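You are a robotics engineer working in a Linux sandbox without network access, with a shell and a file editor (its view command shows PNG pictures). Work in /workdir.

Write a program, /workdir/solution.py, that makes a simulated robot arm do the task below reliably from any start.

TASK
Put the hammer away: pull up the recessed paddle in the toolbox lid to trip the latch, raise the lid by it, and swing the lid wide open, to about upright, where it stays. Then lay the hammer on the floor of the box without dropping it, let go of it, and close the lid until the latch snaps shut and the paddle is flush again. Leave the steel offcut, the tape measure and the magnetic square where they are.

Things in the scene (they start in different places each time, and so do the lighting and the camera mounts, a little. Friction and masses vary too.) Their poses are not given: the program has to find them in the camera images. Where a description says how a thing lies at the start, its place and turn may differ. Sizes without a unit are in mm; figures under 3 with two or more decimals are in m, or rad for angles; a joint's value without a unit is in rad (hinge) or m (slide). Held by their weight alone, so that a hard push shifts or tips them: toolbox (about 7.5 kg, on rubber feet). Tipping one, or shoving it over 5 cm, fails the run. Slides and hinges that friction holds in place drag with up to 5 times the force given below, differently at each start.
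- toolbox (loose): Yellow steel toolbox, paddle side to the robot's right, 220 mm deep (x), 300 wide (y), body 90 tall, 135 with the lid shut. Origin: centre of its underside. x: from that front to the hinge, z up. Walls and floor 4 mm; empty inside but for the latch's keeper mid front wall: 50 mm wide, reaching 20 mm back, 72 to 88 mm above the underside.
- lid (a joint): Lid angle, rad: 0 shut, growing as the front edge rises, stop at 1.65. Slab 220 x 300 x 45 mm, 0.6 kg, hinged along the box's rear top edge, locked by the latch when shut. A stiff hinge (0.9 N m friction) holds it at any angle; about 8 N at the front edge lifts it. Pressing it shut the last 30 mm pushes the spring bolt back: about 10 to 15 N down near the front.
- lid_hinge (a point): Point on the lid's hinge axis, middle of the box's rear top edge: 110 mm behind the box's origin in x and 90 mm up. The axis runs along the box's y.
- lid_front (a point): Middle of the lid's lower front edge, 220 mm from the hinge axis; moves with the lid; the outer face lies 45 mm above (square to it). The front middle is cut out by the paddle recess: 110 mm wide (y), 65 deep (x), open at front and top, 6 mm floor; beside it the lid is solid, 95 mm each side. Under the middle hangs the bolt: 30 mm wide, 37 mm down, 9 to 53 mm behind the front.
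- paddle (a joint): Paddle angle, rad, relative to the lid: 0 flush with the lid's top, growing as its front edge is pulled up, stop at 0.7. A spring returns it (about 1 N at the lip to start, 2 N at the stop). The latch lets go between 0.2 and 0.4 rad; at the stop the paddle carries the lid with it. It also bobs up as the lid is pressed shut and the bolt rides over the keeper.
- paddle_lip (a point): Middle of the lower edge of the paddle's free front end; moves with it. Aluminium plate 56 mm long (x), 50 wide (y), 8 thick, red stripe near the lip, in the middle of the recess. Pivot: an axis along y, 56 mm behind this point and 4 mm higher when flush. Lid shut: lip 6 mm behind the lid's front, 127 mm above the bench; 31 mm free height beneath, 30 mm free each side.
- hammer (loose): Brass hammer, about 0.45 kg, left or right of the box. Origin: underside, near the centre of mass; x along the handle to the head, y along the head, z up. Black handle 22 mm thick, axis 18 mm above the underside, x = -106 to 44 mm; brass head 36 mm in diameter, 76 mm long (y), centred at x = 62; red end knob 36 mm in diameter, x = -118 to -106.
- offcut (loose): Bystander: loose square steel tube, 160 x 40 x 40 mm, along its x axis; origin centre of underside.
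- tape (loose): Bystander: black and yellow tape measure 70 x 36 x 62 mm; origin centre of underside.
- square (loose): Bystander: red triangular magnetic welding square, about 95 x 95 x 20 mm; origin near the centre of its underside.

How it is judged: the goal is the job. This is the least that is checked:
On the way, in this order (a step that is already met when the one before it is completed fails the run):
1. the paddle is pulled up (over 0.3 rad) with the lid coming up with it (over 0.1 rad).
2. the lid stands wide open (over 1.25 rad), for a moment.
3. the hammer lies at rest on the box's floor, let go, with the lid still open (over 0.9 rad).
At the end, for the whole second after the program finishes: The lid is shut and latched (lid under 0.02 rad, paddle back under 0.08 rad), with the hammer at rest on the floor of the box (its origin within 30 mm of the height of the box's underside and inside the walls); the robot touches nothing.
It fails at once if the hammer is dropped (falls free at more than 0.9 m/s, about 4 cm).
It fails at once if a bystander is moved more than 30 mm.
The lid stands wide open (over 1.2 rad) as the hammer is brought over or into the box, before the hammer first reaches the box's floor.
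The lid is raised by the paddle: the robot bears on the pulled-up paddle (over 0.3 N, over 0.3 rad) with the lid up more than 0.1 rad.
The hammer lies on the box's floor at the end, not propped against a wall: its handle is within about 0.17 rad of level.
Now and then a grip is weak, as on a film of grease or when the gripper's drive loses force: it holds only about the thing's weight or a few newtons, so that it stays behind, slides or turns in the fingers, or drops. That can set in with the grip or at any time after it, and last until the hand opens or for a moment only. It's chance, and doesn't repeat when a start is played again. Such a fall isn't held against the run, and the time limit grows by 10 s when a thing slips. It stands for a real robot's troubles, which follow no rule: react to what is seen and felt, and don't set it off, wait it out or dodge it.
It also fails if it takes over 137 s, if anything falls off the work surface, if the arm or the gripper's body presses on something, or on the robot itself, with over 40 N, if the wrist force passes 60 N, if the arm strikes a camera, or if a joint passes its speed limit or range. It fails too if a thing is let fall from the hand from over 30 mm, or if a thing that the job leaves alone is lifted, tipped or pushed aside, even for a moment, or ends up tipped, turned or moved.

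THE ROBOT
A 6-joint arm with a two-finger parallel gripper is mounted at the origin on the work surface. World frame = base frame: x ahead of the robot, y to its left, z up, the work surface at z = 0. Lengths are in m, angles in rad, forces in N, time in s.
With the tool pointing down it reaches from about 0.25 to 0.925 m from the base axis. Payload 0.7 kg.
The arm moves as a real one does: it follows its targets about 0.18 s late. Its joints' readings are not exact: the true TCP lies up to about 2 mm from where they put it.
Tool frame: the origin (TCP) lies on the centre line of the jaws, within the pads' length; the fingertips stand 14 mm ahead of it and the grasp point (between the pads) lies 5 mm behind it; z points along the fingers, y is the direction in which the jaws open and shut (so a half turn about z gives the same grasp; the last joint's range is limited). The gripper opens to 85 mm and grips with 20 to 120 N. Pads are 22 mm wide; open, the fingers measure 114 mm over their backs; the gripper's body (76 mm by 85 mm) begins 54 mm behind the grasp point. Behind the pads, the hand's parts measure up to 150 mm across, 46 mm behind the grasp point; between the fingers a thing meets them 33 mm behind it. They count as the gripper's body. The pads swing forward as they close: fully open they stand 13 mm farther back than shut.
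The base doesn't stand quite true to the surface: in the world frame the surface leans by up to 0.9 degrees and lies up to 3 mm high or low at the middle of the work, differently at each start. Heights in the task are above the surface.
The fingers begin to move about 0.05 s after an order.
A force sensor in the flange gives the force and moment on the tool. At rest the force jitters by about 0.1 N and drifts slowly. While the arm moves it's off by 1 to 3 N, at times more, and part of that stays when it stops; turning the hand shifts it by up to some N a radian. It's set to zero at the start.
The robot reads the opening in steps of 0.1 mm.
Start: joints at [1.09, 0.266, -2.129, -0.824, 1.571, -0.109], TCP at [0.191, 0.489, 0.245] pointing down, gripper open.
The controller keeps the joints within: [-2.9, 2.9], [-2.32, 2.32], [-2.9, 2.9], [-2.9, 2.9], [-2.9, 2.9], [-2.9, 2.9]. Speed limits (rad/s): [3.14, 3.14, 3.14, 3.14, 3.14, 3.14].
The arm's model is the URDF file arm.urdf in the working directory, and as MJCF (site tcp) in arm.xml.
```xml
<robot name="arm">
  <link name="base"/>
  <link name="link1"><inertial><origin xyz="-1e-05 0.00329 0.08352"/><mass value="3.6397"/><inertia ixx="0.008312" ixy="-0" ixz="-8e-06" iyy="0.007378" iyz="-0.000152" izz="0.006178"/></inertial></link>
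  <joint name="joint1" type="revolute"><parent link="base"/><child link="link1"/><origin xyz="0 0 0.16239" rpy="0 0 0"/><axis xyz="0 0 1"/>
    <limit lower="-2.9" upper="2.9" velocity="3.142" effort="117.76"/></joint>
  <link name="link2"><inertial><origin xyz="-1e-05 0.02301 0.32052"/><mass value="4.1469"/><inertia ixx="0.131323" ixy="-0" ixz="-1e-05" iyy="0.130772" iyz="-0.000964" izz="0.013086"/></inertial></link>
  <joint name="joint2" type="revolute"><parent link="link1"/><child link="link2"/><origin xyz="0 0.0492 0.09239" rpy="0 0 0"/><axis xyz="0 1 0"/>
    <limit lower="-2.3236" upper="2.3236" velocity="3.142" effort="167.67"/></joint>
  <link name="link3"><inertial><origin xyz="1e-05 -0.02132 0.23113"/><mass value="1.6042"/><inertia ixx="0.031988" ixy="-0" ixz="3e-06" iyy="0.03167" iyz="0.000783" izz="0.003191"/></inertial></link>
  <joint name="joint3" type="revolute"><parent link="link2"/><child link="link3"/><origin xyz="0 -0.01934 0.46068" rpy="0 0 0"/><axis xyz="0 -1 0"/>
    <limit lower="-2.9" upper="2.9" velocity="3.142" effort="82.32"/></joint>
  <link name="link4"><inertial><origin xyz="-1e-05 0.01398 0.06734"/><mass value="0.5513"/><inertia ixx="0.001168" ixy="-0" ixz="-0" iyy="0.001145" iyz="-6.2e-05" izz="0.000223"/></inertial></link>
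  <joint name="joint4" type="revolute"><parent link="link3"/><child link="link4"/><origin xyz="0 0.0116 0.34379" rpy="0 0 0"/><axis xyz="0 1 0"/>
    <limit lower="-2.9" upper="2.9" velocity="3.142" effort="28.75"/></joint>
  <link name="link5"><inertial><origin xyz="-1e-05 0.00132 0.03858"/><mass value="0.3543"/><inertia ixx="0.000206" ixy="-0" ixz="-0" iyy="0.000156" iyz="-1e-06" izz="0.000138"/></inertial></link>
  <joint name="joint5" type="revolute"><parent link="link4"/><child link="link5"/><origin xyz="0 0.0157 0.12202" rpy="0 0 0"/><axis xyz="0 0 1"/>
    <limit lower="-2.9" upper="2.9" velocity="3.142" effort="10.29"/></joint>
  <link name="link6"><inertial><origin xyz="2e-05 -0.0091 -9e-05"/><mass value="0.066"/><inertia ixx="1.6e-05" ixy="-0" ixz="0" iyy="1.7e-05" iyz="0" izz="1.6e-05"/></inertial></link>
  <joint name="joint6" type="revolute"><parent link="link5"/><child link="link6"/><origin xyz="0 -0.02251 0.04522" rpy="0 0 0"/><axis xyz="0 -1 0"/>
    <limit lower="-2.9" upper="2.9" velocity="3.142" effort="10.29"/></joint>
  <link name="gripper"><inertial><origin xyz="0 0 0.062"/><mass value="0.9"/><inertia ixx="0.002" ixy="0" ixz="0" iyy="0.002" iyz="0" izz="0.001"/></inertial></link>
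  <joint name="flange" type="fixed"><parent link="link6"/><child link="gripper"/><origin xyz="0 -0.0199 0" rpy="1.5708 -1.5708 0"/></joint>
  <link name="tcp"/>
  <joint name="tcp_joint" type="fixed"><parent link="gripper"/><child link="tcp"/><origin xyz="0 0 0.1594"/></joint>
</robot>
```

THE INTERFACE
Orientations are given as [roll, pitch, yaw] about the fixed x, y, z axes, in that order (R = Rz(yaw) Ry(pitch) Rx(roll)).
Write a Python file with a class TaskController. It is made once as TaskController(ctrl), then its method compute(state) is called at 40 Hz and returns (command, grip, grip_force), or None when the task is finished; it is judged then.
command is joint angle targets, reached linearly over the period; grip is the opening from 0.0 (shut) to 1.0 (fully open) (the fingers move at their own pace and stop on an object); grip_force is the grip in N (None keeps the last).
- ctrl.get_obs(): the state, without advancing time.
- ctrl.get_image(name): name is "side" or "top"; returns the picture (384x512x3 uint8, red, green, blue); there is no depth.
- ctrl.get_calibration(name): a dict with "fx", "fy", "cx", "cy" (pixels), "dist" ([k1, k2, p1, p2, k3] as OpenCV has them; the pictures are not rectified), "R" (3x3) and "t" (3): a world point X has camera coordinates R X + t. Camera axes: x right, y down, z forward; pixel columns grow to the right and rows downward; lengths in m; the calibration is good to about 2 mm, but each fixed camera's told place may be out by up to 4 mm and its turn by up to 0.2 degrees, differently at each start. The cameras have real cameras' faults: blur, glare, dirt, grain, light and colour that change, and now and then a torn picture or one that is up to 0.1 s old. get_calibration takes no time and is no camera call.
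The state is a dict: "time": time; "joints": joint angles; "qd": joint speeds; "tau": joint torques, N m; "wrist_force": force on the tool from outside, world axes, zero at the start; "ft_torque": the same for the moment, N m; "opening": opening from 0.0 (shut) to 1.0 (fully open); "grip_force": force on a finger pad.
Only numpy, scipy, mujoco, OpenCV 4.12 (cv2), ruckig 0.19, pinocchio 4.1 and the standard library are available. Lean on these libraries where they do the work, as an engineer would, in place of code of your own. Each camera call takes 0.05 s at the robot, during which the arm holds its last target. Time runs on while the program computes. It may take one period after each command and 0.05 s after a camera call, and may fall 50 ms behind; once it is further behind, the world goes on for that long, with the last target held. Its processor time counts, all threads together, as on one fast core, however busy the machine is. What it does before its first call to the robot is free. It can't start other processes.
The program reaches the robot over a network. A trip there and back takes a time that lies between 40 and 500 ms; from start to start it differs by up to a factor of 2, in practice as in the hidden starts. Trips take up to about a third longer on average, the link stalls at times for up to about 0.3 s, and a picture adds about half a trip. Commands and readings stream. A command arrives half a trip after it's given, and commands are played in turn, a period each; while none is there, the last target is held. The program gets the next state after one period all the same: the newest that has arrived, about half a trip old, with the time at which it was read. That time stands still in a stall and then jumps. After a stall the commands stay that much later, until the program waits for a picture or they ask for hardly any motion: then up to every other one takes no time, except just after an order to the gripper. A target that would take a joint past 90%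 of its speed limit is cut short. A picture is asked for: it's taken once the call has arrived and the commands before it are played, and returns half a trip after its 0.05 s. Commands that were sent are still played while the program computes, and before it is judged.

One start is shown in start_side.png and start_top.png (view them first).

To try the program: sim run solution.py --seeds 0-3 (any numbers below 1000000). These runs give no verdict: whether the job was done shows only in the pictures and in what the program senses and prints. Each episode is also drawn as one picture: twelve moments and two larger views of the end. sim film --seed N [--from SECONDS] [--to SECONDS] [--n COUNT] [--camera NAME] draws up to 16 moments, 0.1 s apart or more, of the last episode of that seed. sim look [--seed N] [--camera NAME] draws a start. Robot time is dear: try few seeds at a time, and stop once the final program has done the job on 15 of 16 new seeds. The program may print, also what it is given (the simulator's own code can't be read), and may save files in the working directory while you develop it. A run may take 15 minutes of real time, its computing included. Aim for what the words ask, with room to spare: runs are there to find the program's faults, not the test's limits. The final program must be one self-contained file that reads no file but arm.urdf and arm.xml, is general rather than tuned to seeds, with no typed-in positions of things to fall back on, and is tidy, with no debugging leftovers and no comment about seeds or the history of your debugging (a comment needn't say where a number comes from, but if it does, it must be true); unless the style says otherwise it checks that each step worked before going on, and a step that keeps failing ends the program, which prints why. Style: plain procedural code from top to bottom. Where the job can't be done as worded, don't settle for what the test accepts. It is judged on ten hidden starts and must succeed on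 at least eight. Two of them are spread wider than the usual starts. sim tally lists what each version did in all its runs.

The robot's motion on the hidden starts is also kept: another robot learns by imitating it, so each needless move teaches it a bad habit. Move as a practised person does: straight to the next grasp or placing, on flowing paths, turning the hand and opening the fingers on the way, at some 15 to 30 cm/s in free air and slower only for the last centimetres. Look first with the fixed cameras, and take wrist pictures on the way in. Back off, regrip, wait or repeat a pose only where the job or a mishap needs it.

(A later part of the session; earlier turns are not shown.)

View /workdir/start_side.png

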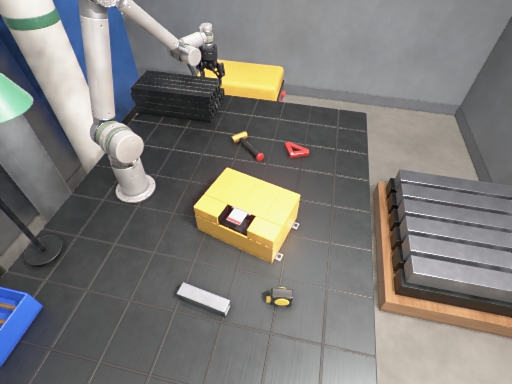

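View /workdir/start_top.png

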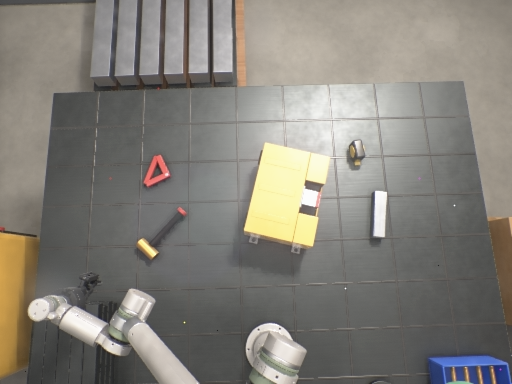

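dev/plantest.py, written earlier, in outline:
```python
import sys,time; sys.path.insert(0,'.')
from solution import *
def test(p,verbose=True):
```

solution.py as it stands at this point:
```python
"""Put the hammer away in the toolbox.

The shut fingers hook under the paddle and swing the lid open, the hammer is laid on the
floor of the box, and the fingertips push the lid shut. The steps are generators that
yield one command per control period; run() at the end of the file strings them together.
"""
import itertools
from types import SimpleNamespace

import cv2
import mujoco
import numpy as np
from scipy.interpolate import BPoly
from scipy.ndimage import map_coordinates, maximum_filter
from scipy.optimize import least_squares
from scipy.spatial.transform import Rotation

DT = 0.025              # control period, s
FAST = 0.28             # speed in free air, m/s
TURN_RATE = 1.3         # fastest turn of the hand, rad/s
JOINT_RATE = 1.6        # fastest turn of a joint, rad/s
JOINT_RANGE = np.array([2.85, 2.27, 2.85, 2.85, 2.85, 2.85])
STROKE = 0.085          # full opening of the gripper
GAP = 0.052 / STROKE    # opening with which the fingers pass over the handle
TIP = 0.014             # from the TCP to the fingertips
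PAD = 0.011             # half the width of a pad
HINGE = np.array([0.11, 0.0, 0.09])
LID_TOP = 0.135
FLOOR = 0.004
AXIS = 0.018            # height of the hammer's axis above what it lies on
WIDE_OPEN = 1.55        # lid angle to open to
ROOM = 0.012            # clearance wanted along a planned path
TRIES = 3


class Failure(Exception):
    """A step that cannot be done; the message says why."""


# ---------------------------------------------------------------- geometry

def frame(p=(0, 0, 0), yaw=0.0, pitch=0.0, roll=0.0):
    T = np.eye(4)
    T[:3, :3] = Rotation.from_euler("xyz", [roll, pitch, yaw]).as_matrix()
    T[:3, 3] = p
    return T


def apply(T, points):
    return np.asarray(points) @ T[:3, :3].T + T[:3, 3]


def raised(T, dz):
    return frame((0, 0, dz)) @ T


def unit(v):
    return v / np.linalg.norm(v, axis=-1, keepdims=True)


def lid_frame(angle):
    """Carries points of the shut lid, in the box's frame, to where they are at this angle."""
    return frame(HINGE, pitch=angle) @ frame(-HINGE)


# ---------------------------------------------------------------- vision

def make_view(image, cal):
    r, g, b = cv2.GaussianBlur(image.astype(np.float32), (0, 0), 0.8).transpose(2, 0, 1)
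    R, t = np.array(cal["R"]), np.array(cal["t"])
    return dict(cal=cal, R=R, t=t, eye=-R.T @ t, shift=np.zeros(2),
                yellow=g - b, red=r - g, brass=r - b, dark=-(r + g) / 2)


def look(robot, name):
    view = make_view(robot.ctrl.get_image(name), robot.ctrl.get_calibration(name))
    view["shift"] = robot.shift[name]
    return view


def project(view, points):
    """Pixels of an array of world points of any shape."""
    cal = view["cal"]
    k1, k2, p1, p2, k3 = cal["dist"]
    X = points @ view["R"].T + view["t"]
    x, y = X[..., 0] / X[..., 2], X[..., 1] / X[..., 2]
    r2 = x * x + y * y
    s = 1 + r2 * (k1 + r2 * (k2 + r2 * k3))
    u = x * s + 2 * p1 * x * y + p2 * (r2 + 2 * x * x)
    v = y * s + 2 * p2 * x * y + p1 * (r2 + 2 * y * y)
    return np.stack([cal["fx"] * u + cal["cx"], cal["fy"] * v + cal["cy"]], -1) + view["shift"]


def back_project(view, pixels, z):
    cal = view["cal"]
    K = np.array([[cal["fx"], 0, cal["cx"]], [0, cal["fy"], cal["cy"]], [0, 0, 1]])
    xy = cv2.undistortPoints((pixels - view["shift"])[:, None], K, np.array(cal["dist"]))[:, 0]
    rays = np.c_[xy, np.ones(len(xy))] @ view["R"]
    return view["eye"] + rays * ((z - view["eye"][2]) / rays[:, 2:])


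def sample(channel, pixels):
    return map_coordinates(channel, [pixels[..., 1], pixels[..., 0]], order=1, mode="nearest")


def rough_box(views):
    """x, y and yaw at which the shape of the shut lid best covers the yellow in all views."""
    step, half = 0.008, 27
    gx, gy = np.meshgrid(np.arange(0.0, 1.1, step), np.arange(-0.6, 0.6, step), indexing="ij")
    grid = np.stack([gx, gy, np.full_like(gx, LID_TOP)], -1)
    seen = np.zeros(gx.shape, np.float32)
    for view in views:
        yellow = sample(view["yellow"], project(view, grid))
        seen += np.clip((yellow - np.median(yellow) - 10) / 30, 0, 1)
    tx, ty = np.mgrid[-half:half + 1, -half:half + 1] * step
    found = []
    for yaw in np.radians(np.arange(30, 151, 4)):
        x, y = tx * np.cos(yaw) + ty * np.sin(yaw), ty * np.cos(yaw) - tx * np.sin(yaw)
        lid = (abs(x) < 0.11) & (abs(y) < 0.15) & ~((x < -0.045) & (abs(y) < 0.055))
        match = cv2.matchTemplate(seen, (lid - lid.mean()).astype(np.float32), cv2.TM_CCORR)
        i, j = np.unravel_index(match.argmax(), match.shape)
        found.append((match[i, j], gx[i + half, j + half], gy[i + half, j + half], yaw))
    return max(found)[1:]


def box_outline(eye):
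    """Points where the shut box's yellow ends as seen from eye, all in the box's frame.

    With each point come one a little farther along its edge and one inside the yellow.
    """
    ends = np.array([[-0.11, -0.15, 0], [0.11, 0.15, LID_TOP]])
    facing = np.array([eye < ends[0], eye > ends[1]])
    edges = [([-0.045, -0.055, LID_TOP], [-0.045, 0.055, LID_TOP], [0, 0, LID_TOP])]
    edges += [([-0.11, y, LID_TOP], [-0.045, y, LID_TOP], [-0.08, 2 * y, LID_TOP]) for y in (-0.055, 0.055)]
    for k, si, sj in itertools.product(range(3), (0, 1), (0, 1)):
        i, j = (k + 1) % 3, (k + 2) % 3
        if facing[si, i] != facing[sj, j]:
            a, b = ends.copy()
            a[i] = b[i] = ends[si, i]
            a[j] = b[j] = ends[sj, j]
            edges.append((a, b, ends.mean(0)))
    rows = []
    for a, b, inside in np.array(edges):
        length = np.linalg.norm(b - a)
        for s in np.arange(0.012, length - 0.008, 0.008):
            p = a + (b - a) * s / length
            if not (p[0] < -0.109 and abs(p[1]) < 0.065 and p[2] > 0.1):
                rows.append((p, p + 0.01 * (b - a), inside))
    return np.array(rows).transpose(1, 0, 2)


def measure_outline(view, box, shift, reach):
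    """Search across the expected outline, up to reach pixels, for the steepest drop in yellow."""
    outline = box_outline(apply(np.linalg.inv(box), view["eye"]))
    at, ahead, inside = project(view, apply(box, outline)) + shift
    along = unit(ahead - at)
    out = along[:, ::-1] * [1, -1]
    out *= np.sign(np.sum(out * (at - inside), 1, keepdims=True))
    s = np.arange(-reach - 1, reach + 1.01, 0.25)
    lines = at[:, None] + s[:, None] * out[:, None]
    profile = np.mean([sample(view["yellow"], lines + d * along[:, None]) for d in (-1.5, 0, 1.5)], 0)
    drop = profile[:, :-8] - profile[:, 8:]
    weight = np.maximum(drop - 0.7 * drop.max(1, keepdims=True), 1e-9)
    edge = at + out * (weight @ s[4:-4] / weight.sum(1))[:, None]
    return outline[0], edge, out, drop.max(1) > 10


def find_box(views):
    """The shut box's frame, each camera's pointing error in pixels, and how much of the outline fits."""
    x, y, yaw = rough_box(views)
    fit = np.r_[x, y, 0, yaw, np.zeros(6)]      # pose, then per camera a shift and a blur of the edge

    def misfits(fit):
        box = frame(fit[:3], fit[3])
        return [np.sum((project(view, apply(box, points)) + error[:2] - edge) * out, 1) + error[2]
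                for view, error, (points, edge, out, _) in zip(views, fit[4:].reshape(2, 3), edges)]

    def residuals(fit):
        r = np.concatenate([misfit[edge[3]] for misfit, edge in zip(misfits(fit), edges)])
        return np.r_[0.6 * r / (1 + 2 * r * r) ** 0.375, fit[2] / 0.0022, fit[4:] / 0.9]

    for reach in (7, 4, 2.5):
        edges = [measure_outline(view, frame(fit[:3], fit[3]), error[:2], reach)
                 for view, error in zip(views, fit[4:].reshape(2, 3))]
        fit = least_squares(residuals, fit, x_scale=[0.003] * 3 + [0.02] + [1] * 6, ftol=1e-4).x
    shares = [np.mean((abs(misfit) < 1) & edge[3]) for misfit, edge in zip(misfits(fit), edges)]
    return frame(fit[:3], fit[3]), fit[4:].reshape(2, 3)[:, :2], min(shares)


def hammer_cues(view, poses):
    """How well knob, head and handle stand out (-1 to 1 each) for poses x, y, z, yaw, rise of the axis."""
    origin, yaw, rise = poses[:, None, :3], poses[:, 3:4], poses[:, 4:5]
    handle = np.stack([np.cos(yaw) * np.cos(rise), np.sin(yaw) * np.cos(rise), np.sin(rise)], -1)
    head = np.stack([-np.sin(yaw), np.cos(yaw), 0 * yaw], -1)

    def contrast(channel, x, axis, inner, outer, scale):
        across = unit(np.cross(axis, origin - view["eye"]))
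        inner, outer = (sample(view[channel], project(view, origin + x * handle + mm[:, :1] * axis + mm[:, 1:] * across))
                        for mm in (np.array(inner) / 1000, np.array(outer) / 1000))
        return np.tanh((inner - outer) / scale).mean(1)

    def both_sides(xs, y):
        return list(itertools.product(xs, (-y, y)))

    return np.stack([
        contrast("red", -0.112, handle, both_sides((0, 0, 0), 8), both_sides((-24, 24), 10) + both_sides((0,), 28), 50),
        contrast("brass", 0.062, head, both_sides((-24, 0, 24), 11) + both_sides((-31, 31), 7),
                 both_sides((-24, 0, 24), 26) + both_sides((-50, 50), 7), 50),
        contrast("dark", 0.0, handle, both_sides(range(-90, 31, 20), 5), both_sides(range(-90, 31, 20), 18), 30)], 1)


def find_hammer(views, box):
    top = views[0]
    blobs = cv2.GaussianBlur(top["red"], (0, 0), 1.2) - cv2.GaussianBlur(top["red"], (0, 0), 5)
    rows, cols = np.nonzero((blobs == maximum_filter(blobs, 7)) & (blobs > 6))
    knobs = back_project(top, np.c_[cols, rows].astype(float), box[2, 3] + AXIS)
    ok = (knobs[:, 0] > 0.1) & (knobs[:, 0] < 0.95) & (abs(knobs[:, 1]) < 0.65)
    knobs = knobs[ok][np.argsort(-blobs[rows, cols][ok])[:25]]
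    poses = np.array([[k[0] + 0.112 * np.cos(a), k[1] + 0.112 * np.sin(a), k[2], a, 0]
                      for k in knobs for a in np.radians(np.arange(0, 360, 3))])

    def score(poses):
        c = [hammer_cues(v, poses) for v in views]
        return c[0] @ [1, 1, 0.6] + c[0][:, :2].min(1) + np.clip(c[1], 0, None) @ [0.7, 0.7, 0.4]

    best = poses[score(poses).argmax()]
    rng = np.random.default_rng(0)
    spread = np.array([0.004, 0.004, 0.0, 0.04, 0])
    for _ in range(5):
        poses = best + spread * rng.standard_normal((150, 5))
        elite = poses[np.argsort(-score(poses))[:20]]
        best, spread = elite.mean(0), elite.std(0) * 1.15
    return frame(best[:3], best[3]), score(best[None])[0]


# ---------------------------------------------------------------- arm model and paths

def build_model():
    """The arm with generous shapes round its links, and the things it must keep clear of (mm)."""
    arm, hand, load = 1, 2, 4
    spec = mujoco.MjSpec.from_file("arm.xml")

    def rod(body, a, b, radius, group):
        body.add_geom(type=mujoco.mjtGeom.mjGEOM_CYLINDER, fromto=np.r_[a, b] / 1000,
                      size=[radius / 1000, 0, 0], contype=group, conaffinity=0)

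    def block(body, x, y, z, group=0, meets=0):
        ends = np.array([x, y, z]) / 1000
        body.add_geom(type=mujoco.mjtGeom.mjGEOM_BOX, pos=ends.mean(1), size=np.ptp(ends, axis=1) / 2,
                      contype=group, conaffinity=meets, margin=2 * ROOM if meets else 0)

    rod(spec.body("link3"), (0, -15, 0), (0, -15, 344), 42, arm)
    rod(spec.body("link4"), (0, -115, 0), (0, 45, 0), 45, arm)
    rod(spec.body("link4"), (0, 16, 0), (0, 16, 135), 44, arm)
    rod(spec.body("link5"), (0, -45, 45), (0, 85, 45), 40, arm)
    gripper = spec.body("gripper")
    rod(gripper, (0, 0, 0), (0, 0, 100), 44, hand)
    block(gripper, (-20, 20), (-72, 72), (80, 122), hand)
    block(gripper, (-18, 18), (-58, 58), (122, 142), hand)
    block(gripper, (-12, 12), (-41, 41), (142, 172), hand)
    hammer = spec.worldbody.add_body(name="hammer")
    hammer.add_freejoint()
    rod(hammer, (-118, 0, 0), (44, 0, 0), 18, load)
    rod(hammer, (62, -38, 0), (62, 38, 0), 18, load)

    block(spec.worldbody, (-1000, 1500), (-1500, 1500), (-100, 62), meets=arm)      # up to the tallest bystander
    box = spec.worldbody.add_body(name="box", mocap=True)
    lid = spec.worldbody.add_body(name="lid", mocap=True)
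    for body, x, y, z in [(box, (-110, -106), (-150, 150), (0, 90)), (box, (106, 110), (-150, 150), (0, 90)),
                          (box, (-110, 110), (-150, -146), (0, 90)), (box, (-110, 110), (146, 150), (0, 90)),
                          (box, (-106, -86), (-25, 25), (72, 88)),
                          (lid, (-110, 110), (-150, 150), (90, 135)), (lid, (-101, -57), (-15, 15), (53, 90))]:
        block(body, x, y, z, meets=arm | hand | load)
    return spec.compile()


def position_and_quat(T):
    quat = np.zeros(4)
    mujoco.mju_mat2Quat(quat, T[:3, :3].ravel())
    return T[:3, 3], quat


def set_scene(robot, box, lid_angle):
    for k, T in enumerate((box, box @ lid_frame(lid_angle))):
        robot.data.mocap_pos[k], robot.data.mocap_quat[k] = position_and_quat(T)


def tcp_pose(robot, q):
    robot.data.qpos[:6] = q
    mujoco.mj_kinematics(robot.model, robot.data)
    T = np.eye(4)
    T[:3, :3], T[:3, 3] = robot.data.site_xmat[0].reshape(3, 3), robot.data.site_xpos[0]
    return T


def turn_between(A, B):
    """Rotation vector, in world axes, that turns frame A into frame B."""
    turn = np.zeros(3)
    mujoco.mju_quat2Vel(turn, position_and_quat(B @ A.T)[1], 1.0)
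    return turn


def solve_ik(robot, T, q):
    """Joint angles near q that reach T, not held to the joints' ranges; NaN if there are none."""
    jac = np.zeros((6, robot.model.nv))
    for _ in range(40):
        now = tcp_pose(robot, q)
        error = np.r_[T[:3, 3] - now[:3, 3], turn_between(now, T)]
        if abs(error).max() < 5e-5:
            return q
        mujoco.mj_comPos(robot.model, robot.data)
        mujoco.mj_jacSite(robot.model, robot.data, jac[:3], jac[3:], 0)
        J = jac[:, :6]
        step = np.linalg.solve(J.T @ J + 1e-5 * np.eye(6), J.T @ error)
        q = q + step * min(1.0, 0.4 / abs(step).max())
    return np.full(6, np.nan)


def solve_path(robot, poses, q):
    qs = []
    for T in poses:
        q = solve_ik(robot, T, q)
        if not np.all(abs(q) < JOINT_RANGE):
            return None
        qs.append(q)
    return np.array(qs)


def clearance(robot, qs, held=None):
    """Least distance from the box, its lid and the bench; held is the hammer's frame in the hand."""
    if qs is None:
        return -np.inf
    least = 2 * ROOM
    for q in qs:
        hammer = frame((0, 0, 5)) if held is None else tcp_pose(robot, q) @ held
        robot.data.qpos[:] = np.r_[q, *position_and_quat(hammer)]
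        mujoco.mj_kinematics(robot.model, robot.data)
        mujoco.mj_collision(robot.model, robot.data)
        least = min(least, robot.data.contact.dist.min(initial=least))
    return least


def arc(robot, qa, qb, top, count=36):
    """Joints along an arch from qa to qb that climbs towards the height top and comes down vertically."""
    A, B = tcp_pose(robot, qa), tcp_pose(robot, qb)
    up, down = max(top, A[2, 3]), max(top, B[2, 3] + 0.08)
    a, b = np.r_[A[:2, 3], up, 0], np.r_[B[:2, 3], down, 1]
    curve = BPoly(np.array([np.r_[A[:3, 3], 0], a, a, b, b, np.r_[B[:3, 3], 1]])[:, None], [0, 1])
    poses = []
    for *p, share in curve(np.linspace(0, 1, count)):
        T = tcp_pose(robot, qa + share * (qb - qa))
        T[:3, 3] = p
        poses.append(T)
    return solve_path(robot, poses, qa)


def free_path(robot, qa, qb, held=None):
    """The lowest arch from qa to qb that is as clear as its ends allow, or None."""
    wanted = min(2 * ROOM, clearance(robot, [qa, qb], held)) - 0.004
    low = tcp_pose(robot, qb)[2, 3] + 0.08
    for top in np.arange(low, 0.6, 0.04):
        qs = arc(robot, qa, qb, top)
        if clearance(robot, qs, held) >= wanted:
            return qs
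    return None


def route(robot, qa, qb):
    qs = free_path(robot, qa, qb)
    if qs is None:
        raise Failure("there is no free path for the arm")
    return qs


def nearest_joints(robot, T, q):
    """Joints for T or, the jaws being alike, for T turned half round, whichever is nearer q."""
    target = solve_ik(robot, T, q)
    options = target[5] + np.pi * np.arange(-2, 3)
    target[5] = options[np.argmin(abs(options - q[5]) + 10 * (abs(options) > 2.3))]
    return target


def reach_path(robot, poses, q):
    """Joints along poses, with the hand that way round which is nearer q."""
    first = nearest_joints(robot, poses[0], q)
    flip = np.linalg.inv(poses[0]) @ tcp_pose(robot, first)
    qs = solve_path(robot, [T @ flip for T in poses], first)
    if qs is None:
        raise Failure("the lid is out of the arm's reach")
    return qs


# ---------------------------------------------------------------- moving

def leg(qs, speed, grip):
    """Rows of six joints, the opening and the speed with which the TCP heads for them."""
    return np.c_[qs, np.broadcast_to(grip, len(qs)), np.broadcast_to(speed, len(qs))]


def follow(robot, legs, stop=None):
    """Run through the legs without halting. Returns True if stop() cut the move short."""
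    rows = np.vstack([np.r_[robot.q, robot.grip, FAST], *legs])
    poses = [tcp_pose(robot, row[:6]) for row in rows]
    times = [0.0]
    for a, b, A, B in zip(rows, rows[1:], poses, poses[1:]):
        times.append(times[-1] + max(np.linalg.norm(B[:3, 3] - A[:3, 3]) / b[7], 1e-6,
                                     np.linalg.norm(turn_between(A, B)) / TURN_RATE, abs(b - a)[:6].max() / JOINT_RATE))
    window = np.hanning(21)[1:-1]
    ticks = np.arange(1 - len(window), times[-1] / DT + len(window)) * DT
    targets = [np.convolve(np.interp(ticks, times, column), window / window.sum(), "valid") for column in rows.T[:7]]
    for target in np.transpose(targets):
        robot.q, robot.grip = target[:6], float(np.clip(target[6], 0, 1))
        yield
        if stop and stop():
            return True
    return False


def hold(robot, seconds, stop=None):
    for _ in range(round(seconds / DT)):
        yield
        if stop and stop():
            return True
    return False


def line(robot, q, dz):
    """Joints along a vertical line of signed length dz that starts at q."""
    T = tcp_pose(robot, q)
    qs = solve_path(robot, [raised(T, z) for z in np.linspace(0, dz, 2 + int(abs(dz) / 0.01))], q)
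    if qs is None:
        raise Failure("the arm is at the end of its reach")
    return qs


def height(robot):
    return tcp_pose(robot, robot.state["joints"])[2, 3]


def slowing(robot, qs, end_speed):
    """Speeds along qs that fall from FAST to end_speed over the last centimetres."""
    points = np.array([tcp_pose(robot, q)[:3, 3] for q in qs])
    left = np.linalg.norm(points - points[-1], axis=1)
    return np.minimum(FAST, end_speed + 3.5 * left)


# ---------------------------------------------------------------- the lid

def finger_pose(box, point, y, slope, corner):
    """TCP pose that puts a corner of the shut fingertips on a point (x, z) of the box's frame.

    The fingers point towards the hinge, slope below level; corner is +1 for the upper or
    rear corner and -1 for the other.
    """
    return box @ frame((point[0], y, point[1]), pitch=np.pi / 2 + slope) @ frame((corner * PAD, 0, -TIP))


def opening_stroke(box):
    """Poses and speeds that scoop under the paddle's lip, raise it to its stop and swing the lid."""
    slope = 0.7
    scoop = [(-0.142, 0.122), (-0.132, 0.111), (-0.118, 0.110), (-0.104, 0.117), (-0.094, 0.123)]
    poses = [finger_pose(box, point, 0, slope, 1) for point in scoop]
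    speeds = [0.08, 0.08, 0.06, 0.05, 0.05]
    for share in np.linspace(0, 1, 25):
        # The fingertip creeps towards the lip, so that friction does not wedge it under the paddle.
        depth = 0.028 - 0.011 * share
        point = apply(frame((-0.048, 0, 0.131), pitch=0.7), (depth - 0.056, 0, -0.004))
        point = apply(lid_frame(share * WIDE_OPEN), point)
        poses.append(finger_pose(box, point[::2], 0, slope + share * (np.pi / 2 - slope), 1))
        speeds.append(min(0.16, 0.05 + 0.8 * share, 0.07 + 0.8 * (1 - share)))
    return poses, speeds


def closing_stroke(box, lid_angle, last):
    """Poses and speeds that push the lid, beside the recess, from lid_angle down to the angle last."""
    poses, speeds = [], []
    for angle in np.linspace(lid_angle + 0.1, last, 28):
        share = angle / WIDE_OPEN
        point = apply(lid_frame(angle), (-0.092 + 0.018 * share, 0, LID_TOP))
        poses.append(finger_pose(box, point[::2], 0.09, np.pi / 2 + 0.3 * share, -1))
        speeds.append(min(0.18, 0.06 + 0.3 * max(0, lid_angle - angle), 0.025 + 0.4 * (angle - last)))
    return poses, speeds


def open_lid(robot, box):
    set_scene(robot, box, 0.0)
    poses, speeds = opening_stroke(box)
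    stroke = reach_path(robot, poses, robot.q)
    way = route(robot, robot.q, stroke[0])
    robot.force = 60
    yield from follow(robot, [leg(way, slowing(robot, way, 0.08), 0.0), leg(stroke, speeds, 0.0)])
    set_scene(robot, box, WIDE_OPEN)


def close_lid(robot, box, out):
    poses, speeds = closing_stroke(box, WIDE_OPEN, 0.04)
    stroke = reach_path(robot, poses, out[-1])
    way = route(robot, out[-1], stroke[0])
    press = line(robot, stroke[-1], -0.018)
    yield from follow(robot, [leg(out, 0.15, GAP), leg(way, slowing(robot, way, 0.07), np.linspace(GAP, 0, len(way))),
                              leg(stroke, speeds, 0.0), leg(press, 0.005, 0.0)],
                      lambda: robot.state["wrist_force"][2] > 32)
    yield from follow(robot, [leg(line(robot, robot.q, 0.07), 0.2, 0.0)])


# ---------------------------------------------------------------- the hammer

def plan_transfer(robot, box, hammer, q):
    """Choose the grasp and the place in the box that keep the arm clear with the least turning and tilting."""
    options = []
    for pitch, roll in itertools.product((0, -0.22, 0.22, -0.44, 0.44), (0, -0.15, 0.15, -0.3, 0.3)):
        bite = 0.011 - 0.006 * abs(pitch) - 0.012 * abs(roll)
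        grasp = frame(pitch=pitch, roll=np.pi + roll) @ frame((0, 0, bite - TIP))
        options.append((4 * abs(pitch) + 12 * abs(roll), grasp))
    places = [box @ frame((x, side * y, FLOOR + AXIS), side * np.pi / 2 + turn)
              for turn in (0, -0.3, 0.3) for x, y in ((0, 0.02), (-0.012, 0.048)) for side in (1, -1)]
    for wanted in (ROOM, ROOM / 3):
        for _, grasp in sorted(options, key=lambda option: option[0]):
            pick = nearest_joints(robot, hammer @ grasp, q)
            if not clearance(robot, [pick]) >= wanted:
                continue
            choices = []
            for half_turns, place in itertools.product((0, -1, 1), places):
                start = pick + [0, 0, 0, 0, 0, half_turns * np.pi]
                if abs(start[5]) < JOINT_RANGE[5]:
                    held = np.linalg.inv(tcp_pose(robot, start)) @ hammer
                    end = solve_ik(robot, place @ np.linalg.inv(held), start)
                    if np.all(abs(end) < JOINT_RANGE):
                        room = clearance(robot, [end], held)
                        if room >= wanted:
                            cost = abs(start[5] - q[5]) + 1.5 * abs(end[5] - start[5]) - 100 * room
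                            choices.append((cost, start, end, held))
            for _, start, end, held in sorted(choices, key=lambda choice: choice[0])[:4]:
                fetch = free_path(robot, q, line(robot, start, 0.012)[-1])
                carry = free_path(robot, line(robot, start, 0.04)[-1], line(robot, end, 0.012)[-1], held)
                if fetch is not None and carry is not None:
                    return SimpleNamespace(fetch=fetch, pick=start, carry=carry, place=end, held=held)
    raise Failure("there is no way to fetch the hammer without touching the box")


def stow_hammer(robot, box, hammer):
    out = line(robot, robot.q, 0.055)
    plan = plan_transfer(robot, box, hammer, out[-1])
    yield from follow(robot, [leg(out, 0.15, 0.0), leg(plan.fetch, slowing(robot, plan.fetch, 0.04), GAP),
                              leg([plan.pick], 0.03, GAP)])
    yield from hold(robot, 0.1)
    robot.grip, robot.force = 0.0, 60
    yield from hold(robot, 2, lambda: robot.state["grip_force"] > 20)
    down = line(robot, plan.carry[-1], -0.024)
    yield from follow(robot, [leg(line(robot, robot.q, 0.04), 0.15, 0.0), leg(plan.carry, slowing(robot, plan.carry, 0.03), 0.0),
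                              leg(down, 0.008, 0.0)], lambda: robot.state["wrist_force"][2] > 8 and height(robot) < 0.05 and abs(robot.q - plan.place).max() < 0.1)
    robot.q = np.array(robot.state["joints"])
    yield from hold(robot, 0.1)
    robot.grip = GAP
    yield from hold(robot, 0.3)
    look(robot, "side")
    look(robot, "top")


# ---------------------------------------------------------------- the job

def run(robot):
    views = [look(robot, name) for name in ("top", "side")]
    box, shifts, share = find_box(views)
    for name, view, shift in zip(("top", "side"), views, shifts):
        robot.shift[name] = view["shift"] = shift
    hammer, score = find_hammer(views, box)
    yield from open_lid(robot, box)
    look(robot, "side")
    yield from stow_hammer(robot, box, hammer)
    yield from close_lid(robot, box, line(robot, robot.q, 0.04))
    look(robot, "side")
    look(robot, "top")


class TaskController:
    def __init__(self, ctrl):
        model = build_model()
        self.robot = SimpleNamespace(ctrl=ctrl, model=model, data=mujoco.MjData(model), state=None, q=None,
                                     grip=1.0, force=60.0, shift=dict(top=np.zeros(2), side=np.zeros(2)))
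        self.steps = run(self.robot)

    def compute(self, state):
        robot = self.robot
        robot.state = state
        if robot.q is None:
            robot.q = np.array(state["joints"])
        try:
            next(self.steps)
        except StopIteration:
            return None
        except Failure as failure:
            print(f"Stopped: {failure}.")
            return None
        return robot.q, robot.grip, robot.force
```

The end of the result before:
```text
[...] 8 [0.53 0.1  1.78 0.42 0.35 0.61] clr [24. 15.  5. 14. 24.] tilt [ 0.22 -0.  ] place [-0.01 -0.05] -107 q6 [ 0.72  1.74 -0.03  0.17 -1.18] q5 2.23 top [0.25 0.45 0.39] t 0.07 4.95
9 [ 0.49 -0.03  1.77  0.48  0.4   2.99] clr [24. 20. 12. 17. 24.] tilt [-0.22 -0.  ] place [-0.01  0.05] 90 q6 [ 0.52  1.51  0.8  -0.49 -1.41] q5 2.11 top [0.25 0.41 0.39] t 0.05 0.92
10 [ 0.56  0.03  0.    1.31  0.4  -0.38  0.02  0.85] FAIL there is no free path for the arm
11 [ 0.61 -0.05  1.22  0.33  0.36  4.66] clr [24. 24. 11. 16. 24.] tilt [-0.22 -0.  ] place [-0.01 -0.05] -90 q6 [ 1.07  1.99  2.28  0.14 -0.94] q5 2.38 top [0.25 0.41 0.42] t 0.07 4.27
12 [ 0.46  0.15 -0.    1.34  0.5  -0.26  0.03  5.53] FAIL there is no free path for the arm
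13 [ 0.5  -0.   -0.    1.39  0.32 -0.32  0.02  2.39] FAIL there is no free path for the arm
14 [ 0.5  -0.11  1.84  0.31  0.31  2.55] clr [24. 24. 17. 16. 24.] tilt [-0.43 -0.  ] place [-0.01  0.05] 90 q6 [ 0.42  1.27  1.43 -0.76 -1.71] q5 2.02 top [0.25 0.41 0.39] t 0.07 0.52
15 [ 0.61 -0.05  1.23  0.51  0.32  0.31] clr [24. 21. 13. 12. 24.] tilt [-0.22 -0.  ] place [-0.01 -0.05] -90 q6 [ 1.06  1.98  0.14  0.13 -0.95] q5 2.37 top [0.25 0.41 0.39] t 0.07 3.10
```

```bash
cd /workdir; python - <<'E'
s=open('solution.py').read()
s=s.replace('''    block(gripper, (-20, 20), (-72, 72), (80, 122), hand)
    block(gripper, (-18, 18), (-58, 58), (122, 142), hand)
    block(gripper, (-12, 12), (-41, 41), (142, 172), hand)
''','''    block(gripper, (-18, 18), (-68, 68), (60, 132), hand)
    block(gripper, (-14, 14), (-41, 41), (132, 172), hand)
''')
s=s.replace('''    T = np.eye(4)
    T[:3, :3] = Rotation.from_euler("xyz", [roll, pitch, yaw]).as_matrix()
    T[:3, 3] = p
    return T
''','''    quat, R = np.zeros(4), np.zeros(9)
    mujoco.mju_euler2Quat(quat, [roll, pitch, yaw], "XYZ")
    mujoco.mju_quat2Mat(R, quat)
    T = np.eye(4)
    T[:3, :3], T[:3, 3] = R.reshape(3, 3), p
    return T
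''').replace("from scipy.spatial.transform import Rotation\n","")
a=s.index("def clearance("); b=s.index("def route(")
s=s[:a]+'''def clearance(robot, q, held=None):
    """Distance from the box, its lid and the bench; held is the hammer's frame in the hand."""
    hammer = frame((0, 0, 5)) if held is None else tcp_pose(robot, q) @ held
    robot.data.qpos[:] = np.concatenate([q, *position_and_quat(hammer)])
    mujoco.mj_kinematics(robot.model, robot.data)
    mujoco.mj_collision(robot.model, robot.data)
    return robot.data.contact.dist.min(initial=2 * ROOM)


def free_path(robot, qa, qb, held=None):
    """Joints along the lowest free arch from qa to qb, or None. It comes down on qb from above."""
    A, B = tcp_pose(robot, qa)[:3, 3], tcp_pose(robot, qb)[:3, 3]
    ends = min(clearance(robot, qa, held), clearance(robot, qb, held))
    wanted = min(1.5 * ROOM, 0.8 * ends)
    for top in np.arange(B[2] + 0.08, 0.6, 0.04):
        a, b = np.r_[A[:2], max(top, A[2]), 0], np.r_[B[:2], top, 1]
        curve = BPoly(np.array([np.r_[A, 0], a, a, b, b, np.r_[B, 1]])[:, None], [0, 1])
        qs = []
        for *p, share in curve(np.linspace(0, 1, 33)):
            q = qa + share * (qb - qa)
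            T = tcp_pose(robot, q)
            T[:3, 3] = p
            q = solve_ik(robot, T, q)
            if not np.all(abs(q) < JOINT_RANGE) or clearance(robot, q, held) < wanted:
                break
            qs.append(q)
        else:
            return np.array(qs)
    return None


'''+s[b:]
s=s.replace("clearance(robot, [pick])","clearance(robot, pick)").replace("clearance(robot, [end], held)","clearance(robot, end, held)")
s=s.replace("for x, y in ((0, 0.02), (-0.012, 0.048))","for x, y in ((-0.005, 0.045),)")
open('solution.py','w').write(s)
s=open('dev/plantest.py').read()
s=s.replace("def test(","_cl=clearance\nclearance=lambda r,qs,h=None:min(_cl(r,q,h) for q in qs)\ndef test(")
open('dev/plantest.py','w').write(s)
from solution import *
from scipy.spatial.transform import Rotation
print(abs(frame((0,0,0),.3,.5,.7)[:3,:3]-Rotation.from_euler('xyz',[.7,.5,.3]).as_matrix()).max())
E
python dev/plantest.py
```

```text
1.1102230246251565e-16
0 [ 0.61  0.03  1.21  0.39 -0.22  3.39] clr [24. 20. 13. 14. 24.] tilt [ 0. -0.] place [-0.01 -0.04] -107 q6 [ 1.23  2.11  2.25  0.59 -0.82] q5 2.41 top [0.25 0.15 0.39] t 0.07 0.13
1 [ 0.67  0.08  1.9   0.43 -0.46  4.01] clr [24. 22. 11. 14. 24.] tilt [-0. -0.] place [-0.    0.05] 107 q6 [0.68 1.51 1.36 2.52 1.66] q5 2.21 top [0.25 0.19 0.39] t 0.06 0.17
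2 [ 0.44 -0.08  1.27  0.41 -0.33  3.52] clr [24. 18. 13. 14. 24.] tilt [ 0. -0.] place [-0.01  0.04] 107 q6 [0.72 1.91 1.98 2.84 2.19] q5 2.24 top [0.25 0.15 0.39] t 0.07 0.13
3 [ 0.57 -0.04  1.63  0.42 -0.34  3.1 ] clr [24. 18. 11. 14. 24.] tilt [ 0. -0.] place [-0.    0.05] 107 q6 [0.66 1.61 2.41 2.58 1.81] q5 2.20 top [0.25 0.15 0.39] t 0.06 0.13
4 [ 0.53  0.03  1.26  0.46 -0.26  5.21] clr [24. 20. 13. 14. 24.] tilt [-0. -0.] place [-0.01 -0.04] -107 q6 [ 1.04  2.09  0.46  0.53 -0.82] q5 2.37 top [0.25 0.15 0.39] t 0.06 0.13
5 [ 0.65 -0.01  1.41  0.41  0.33  3.99] clr [24. 24. 13. 14. 24.] tilt [ 0. -0.] place [-0.01  0.05] 107 q6 [ 0.99  1.87 -0.28 -0.24 -1.08] q5 2.35 top [0.25 0.45 0.39] t 0.06 0.27
6 [ 0.47 -0.01  1.48  0.45  0.29  2.  ] clr [24. 18. 13. 14. 24.] tilt [-0.41  0.3 ] place [-0.01 -0.04] -73 q6 [0.71 1.84 1.88 2.78 2.11] q5 2.23 top [0.25 0.46 0.39] t 0.07 0.33
7 [ 0.57  0.07  0.    1.37  0.45 -0.25  0.01  1.23] FAIL there is no free path for the arm
8 [ 0.53  0.1  -0.    1.78  0.42  0.35  0.03  0.61] FAIL there is no way to fetch the hammer without touching the box
9 [ 0.49 -0.03  1.77  0.48  0.4   2.99] clr [24. 24. 11. 11. 24.] tilt [ 0. -0.] place [-0.    0.05] 90 q6 [ 0.52  1.51  0.76 -0.44 -1.41] q5 2.11 top [0.25 0.53 0.39] t 0.08 0.66
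10 [ 0.56  0.03  0.    1.31  0.4  -0.38  0.02  0.85] FAIL there is no free path for the arm
11 [ 0.61 -0.05  1.22  0.33  0.36  4.66] clr [24. 20. 12. 14. 24.] tilt [ 0. -0.] place [-0.01 -0.04] -107 q6 [ 1.07  1.99  2.34  0.46 -0.94] q5 2.38 top [0.25 0.41 0.39] t 0.05 0.17
12 [ 0.46  0.15 -0.    1.34  0.5  -0.26  0.03  5.53] FAIL there is no free path for the arm
13 [ 0.5  -0.    1.39  0.32 -0.32  2.39] clr [24. 20. 12. 14. 24.] tilt [ 0. -0.] place [-0.01  0.05] 107 q6 [ 0.83  1.93 -0.14 -0.24 -0.96] q5 2.29 top [0.25 0.15 0.39] t 0.04 0.10
14 [ 0.5  -0.11  1.84  0.31  0.31  2.55] clr [24. 20. 20. 14. 24.] tilt [-0.43 -0.  ] place [-0.    0.05] 90 q6 [ 0.42  1.27  1.43 -0.74 -1.71] q5 2.02 top [0.25 0.45 0.39] t 0.04 0.29
15 [ 0.61 -0.05  1.23  0.51  0.32  0.31] clr [24. 24. 11. 14. 24.] tilt [-0. -0.] place [-0.01 -0.04] -107 q6 [ 1.06  1.98  0.16  0.45 -0.95] q5 2.37 top [0.25 0.41 0.39] t 0.06 0.45
```

```bash
cd /workdir; cat > dev/dbg.py <<'E'
import sys; sys.path.insert(0,'dev')
from plantest import *
from plantest import _cl
import solution
P=np.load('data/poses.npy')
def worst():
    c=r.data.contact
    if len(c.dist)==0: return None
    i=c.dist.argmin(); return c.geom[i],round(c.dist[i]*1000)
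print([(i,r.model.body(r.model.geom_bodyid[i]).name) for i in range(r.model.ngeom)])
p=P[8]; box=frame(p[:3],p[3]); ham=frame([p[4],p[5],.018],p[7]); set_scene(r,box,1.55)
print(np.linalg.inv(box)@ham)
for pitch in (0,-.22,.22,-.44,.44):
  row=[]
  for roll in (0,-.15,.15,-.3,.3):
    q=nearest_joints(r,ham@frame(pitch=pitch,roll=np.pi+roll),Q0); _cl(r,q); row.append(worst())
  print(pitch,row)
p=P[7]; box=frame(p[:3],p[3]); ham=frame([p[4],p[5],.018],p[7]); set_scene(r,box,1.55)
poses,sp=opening_stroke(box); st=reach_path(r,poses,Q0);out=line(r,st[-1],.055)
pl=plan_transfer(r,box,ham,out[-1]); 
for q in line(r,pl.place,.36)[::2]: _cl(r,q); print(round(tcp_pose(r,q)[2,3],2),worst())
E
python dev/dbg.py
```

```text
[(0, 'world'), (1, 'link3'), (2, 'link4'), (3, 'link4'), (4, 'link5'), (5, 'gripper'), (6, 'gripper'), (7, 'gripper'), (8, 'hammer'), (9, 'hammer'), (10, 'box'), (11, 'box'), (12, 'box'), (13, 'box'), (14, 'box'), (15, 'lid'), (16, 'lid')]
[[ 0.39  0.92  0.    0.26]
 [-0.92  0.39  0.    0.05]
 [ 0.    0.    1.    0.02]
 [ 0.    0.    0.    1.  ]]
0 [(array([ 2, 15], dtype=int32), -25), (array([ 2, 15], dtype=int32), -30), (array([ 2, 15], dtype=int32), -22), (array([ 1, 15], dtype=int32), -22), (array([ 3, 15], dtype=int32), -25)]
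-0.22 [(array([ 2, 15], dtype=int32), 15), (array([ 1, 15], dtype=int32), 8), (array([ 3, 15], dtype=int32), -6), (array([ 1, 15], dtype=int32), 7), (array([ 6, 15], dtype=int32), -165)]
0.22 [(array([ 4, 15], dtype=int32), -66), (array([ 4, 15], dtype=int32), -45), (array([ 4, 15], dtype=int32), -70), (array([ 1, 15], dtype=int32), -24), (array([ 2, 15], dtype=int32), -69)]
-0.44 [(array([ 1, 15], dtype=int32), 6), (array([ 1, 15], dtype=int32), 21), (array([ 5, 15], dtype=int32), -16), (array([2, 0], dtype=int32), 19), (array([ 6, 15], dtype=int32), -133)]
0.44 [(array([ 2, 15], dtype=int32), -52), (array([ 2, 15], dtype=int32), -30), (array([ 2, 15], dtype=int32), -73), (array([ 1, 15], dtype=int32), -10), (array([ 2, 15], dtype=int32), -87)]
0.03 None
0.04 None
0.06 None
0.08 None
0.1 None
0.12 None
0.14 (array([ 6, 16], dtype=int32), 15)
0.16 (array([ 6, 16], dtype=int32), 12)
0.18 (array([ 6, 16], dtype=int32), 12)
0.2 (array([ 6, 16], dtype=int32), 11)
0.22 (array([ 6, 16], dtype=int32), 11)
0.24 (array([ 6, 16], dtype=int32), 11)
0.26 (array([ 6, 16], dtype=int32), 11)
0.28 (array([ 6, 16], dtype=int32), 11)
0.3 None
0.32 None
0.34 None
0.36 None
0.38 None
```

```bash
cd /workdir; python - <<'E'
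s=open('solution.py').read()
s=s.replace('''    block(gripper, (-18, 18), (-68, 68), (60, 132), hand)
    block(gripper, (-14, 14), (-41, 41), (132, 172), hand)
''','''    for z, half_width, radius in ((78, 68, 18), (114, 65, 18), (140, 48, 16), (160, 38, 12)):
        rod(gripper, (0, -half_width, z), (0, half_width, z), radius, hand)
''')
s=s.replace('''    def block(body, x, y, z, group=0, meets=0):''','''    def block(body, x, y, z, meets):''').replace("contype=group, conaffinity=meets, margin=2 * ROOM if meets else 0)","contype=0, conaffinity=meets, margin=2 * ROOM)")
a=s.index("def free_path("); b=s.index("def route(")
s=s[:a]+'''def arch(robot, qa, qb, top, bulge, held, wanted):
    """Joints along a curve that leaves qa upwards and comes down on qb, or None if it is not clear.

    It climbs towards the height top and, at both ends, bulges away from the hinge.
    """
    A, B = tcp_pose(robot, qa)[:3, 3], tcp_pose(robot, qb)[:3, 3]
    hinge, back = apply(robot.box, HINGE), robot.box[:3, 0]
    a, b = np.r_[A[:2], max(top, A[2])], np.r_[B[:2], top]
    a_out, b_out = (p + bulge * np.sign((p - hinge) @ back) * back for p in (a, b))
    curve = BPoly(np.c_[[A, a, a_out, b_out, b, B], [0, 0, 0, 1, 1, 1]][:, None], [0, 1])
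    qs = []
    for *p, share in curve(np.linspace(0, 1, 33)):
        q = qa + share * (qb - qa)
        T = tcp_pose(robot, q)
        T[:3, 3] = p
        q = solve_ik(robot, T, q)
        if not np.all(abs(q) < JOINT_RANGE) or clearance(robot, q, held) < wanted:
            return None
        qs.append(q)
    return np.array(qs)


def free_path(robot, qa, qb, held=None):
    """The lowest clear arch from qa to qb, or None."""
    wanted = min(ROOM, 0.7 * clearance(robot, qa, held), 0.7 * clearance(robot, qb, held))
    for top in np.arange(tcp_pose(robot, qb)[2, 3] + 0.1, 0.55, 0.05):
        for bulge in (0, 0.1):
            qs = arch(robot, qa, qb, top, bulge, held, wanted)
            if qs is not None:
                return qs
    return None


'''+s[b:]
s=s.replace('''def set_scene(robot, box, lid_angle):
''','''def set_scene(robot, box, lid_angle):
    robot.box = box
''')
s=s.replace("(0, -0.22, 0.22, -0.44, 0.44)","(0, -0.2, 0.2, -0.35, 0.35, -0.5, 0.5)")
open('solution.py','w').write(s)
E
python dev/plantest.py
cat > dev/randplan.py <<'E'
import sys; sys.path.insert(0,'dev')
from plantest import *
from multiprocessing import Pool
def one(i):
    g=np.random.default_rng(i)
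    while True:
        p=np.array([g.uniform(.42,.69),g.uniform(-.16,.16),0,np.pi/2+g.uniform(-.42,.42),g.uniform(.3,.53),g.choice([-1,1])*g.uniform(.2,.48),0,g.uniform(0,6.28)])
        pts=apply(np.linalg.inv(frame(p[:3],p[3]))@frame(p[4:7],p[7]),[[x,y,0] for x in np.linspace(-.118,.08,9) for y in (-.038,.038)])
        if np.linalg.norm(np.maximum(abs(pts[:,:2])-[.11,.15],0),axis=1).min()>.02: break
    loc=apply(np.linalg.inv(frame(p[:3],p[3])),p[4:7])[:2]
    try: s,c,gv,t=test(p); return i,s,c,gv,t,loc
    except Failure as e: return i,f'{p} {e}',-1,np.zeros(3),0,loc
R=Pool(4).map(one,range(300))
for i,s,c,gv,t,loc in R:
    if c<.007 or t>1.5: print(i,loc,s)
print('fail',np.mean([x[2]==-1 for x in R]),'tilted',np.mean([abs(x[3][:2]).max()>.01 for x in R]),'rolled',np.mean([abs(x[3][1])>.01 for x in R]),np.percentile([x[4] for x in R],[50,90,99]))
E
OMP_NUM_THREADS=1 python dev/randplan.py
```

```text
0 [ 0.61  0.03  1.21  0.39 -0.22  3.39] clr [24. 12. 13. 12. 24.] tilt [ 0. -0.] place [-0.01 -0.04] -107 q6 [ 1.23  2.11  2.25  0.59 -0.82] q5 2.41 top [0.25 0.18 0.37] t 0.04 0.10
1 [ 0.67  0.08  1.9   0.43 -0.46  4.01] clr [24. 16. 10. 18. 24.] tilt [-0. -0.] place [-0.    0.05] 107 q6 [0.68 1.51 1.36 2.52 1.66] q5 2.21 top [0.25 0.18 0.37] t 0.04 0.10
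2 [ 0.44 -0.08  1.27  0.41 -0.33  3.52] clr [24. 18. 10. 18. 24.] tilt [ 0. -0.] place [-0.01  0.04] 107 q6 [0.72 1.91 1.98 2.84 2.19] q5 2.24 top [0.25 0.13 0.37] t 0.06 0.10
3 [ 0.57 -0.04  1.63  0.42 -0.34  3.1 ] clr [24. 18. 12. 18. 24.] tilt [ 0. -0.] place [-0.    0.05] 107 q6 [0.66 1.61 2.41 2.58 1.81] q5 2.20 top [0.25 0.18 0.37] t 0.04 0.14
4 [ 0.53  0.03  1.26  0.46 -0.26  5.21] clr [24. 12. 16. 14. 24.] tilt [-0. -0.] place [-0.01 -0.04] -90 q6 [ 1.04  2.09  0.46  0.23 -0.82] q5 2.37 top [0.25 0.18 0.37] t 0.04 0.11
5 [ 0.65 -0.01  1.41  0.41  0.33  3.99] clr [24. 24.  9. 18. 24.] tilt [ 0. -0.] place [-0.01  0.05] 107 q6 [ 0.99  1.87 -0.28 -0.24 -1.08] q5 2.35 top [0.25 0.41 0.37] t 0.04 0.19
6 [ 0.47 -0.01  1.48  0.45  0.29  2.  ] clr [24.  7.  7. 13. 24.] tilt [-0.47 -0.15] place [-0.    0.05] 107 q6 [ 0.71  1.84  1.74 -0.53 -1.04] q5 2.23 top [0.25 0.42 0.37] t 0.04 0.23
7 [ 0.57  0.07  1.37  0.45 -0.25  1.23] clr [24. 15. 13. 15. 24.] tilt [-0. -0.] place [-0.01  0.05] 73 q6 [ 1.06  2.04  1.29  0.53 -0.88] q5 2.37 top [0.25 0.18 0.37] t 0.04 0.09
8 [ 0.53  0.1  -0.    1.78  0.42  0.35  0.03  0.61] FAIL there is no free path for the arm
9 [ 0.49 -0.03  1.77  0.48  0.4   2.99] clr [24. 21. 12. 12. 24.] tilt [ 0. -0.] place [-0.    0.05] 73 q6 [ 0.52  1.51  0.76 -0.14 -1.41] q5 2.11 top [0.25 0.41 0.37] t 0.04 0.20
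10 [ 0.56  0.03  1.31  0.4  -0.38  0.85] clr [24. 16. 13. 15. 24.] tilt [-0.  0.] place [-0.01  0.05] 73 q6 [ 1.03  2.04  1.42  0.52 -0.88] q5 2.37 top [0.25 0.18 0.37] t 0.03 0.09
11 [ 0.61 -0.05  1.22  0.33  0.36  4.66] clr [24. 13. 11. 12. 24.] tilt [ 0. -0.] place [-0.01 -0.04] -107 q6 [ 1.07  1.99  2.34  0.46 -0.94] q5 2.38 top [0.25 0.37 0.37] t 0.03 0.14
12 [ 0.46  0.15  1.34  0.5  -0.26  5.53] clr [24. 15. 16. 14. 24.] tilt [-0. -0.] place [-0.01 -0.04] -90 q6 [ 1.14  2.25  0.18  0.38 -0.65] q5 2.39 top [0.25 0.18 0.37] t 0.03 0.10
13 [ 0.5  -0.    1.39  0.32 -0.32  2.39] clr [24. 14. 13. 13. 24.] tilt [ 0. -0.] place [-0.01  0.05] 90 q6 [ 0.83  1.93 -0.14  0.06 -0.96] q5 2.29 top [0.25 0.13 0.37] t 0.04 0.09
14 [ 0.5  -0.11  1.84  0.31  0.31  2.55] clr [24. 23. 11. 12. 24.] tilt [-0.34 -0.  ] place [-0.    0.05] 90 q6 [ 0.42  1.27  1.39 -0.73 -1.71] q5 2.02 top [0.25 0.41 0.37] t 0.05 0.37
15 [ 0.61 -0.05  1.23  0.51  0.32  0.31] clr [24. 24. 12. 14. 24.] tilt [-0. -0.] place [-0.01 -0.04] -90 q6 [ 1.06  1.98  0.16  0.15 -0.95] q5 2.37 top [0.25 0.41 0.37] t 0.05 0.30
58 [ 0.26 -0.06] [0.46 0.01 0.   1.93 0.42 0.28 0.   5.97] there is no way to fetch the hammer without touching the box
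68 [0.3  0.06] [0.55 0.11 1.72 0.44 0.39 0.82] clr [24. 17. 10. 16. 24.] tilt [ 0.34 -0.  ] place [-0.   -0.04] -73 q6 [ 0.8   1.8  -0.2  -0.38 -1.12] q5 2.28 top [0.25 0.37 0.37] t 0.04 1.93
70 [0.25 0.04] [0.52 0.07 0.   1.42 0.52 0.33 0.   1.3 ] there is no way to fetch the hammer without touching the box
71 [ 0.21 -0.  ] [0.49 0.01 1.79 0.45 0.21 3.29] clr [24.  5.  4. 19. 24.] tilt [-0.46  0.3 ] place [-0.01 -0.04] -73 q6 [0.56 1.58 0.37 2.63 1.81] q5 2.13 top [0.25 0.42 0.37] t 0.04 0.29
73 [0.26 0.08] [ 0.55 -0.06  0.    1.38  0.53  0.21  0.    5.37] there is no free path for the arm
80 [0.16 0.19] [0.63 0.08 0.   1.28 0.49 0.28 0.   3.82] there is no way to fetch the hammer without touching the box
107 [0.23 0.13] [ 0.6  -0.01  0.    1.57  0.47  0.22  0.    2.61] there is no way to fetch the hammer without touching the box
124 [0.4  0.01] [0.63 0.09 1.96 0.47 0.46 1.12] clr [24. 20.  7.  6. 24.] tilt [-0. -0.] place [-0.   -0.04] -90 q6 [0.63 1.48 2.71 2.82 1.63] q5 2.18 top [0.25 0.37 0.37] t 0.04 0.17
149 [0.33 0.05] [ 0.44 -0.08  1.34  0.47  0.26  3.08] clr [24.  6.  6. 15. 24.] tilt [-0.47  0.15] place [-0.01 -0.04] -73 q6 [0.68 1.85 0.58 2.83 2.12] q5 2.21 top [0.25 0.42 0.37] t 0.05 0.74
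150 [ 0.27 -0.02] [0.42 0.14 0.   1.81 0.38 0.41 0.   5.18] there is no way to fetch the hammer without touching the box
151 [0.39 0.03] [ 0.55 -0.04  1.75  0.46  0.33  0.04] clr [24. 18.  6.  5. 24.] tilt [ 0. -0.] place [-0.   -0.04] -107 q6 [ 0.57  1.5   0.49 -0.04 -1.46] q5 2.14 top [0.25 0.51 0.37] t 0.06 0.37
155 [0.29 0.09] [0.5  0.11 1.45 0.45 0.4  1.33] clr [24.  6.  6. 12. 24.] tilt [-0.46 -0.3 ] place [-0.01 -0.04] -107 q6 [ 0.98  2.05 -0.52  0.44 -0.84] q5 2.35 top [0.25 0.42 0.37] t 0.04 0.49
171 [0.27 0.08] [0.45 0.08 1.61 0.36 0.35 2.47] clr [24.  5.  6. 13. 24.] tilt [-0.47 -0.15] place [-0.01 -0.04] -107 q6 [ 0.74  1.92 -1.7   0.27 -0.95] q5 2.25 top [0.25 0.42 0.37] t 0.04 0.25
173 [0.36 0.09] [0.44 0.   1.39 0.41 0.38 4.99] clr [24. 17.  7. 16. 24.] tilt [ 0.34 -0.  ] place [-0.   -0.04] -73 q6 [ 0.74  1.96  2.07 -0.28 -0.9 ] q5 2.25 top [0.25 0.37 0.37] t 0.03 3.77
185 [0.23 0.12] [0.48 0.01 1.45 0.39 0.25 0.16] clr [24.  9.  4.  2. 24.] tilt [-0.   -0.15] place [-0.01 -0.04] -107 q6 [ 0.77  1.91  0.36  0.37 -0.98] q5 2.26 top [0.25 0.51 0.37] t 0.04 0.47
188 [ 0.24 -0.07] [0.45 0.07 0.   1.85 0.44 0.32 0.   4.29] there is no way to fetch the hammer without touching the box
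195 [ 0.38 -0.03] [ 0.43 -0.13  0.    1.81  0.37  0.25  0.    1.04] the lid is out of the arm's reach
215 [0.11 0.22] [0.58 0.12 1.43 0.37 0.26 1.37] clr [24. 14. 10. 20. 24.] tilt [-0.33 -0.3 ] place [-0.    0.04] 73 q6 [ 1.12  2.06  2.42  0.49 -0.87] q5 2.39 top [0.25 0.37 0.37] t 0.05 3.67
226 [0.27 0.  ] [0.43 0.09 0.   1.7  0.4  0.36 0.   4.62] there is no way to fetch the hammer without touching the box
232 [0.23 0.2 ] [0.58 0.05 0.   1.61 0.36 0.28 0.   2.18] there is no way to fetch the hammer without touching the box
237 [ 0.27 -0.06] [ 0.48 -0.06  0.    1.63  0.53  0.2   0.    0.37] there is no way to fetch the hammer without touching the box
246 [ 0.31 -0.05] [ 0.49 -0.06  1.81  0.47  0.26  5.28] clr [24. 23.  4.  4. 24.] tilt [ 0.2 -0. ] place [-0.   -0.05] -73 q6 [ 0.48  1.42  1.48 -0.79 -1.52] q5 2.07 top [0.25 0.37 0.37] t 0.04 0.39
252 [-0.32  0.23] [ 0.57  0.01  1.83  0.43 -0.36  4.79] clr [24. 14.  6.  6. 24.] tilt [-0. -0.] place [-0.   -0.04] -107 q6 [ 0.59  1.5   0.7  -0.03 -1.45] q5 2.16 top [0.25 0.18 0.37] t 0.05 0.14
285 [ 0.54 -0.09] [ 0.43 -0.08  0.    1.96  0.31  0.45  0.    1.56] the lid is out of the arm's reach
292 [0.22 0.08] [0.62 0.07 0.   1.76 0.49 0.27 0.   4.49] there is no way to fetch the hammer without touching the box
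fail 0.043333333333333335 tilted 0.20666666666666667 rolled 0.03666666666666667 [0.14 0.27 0.75]
```

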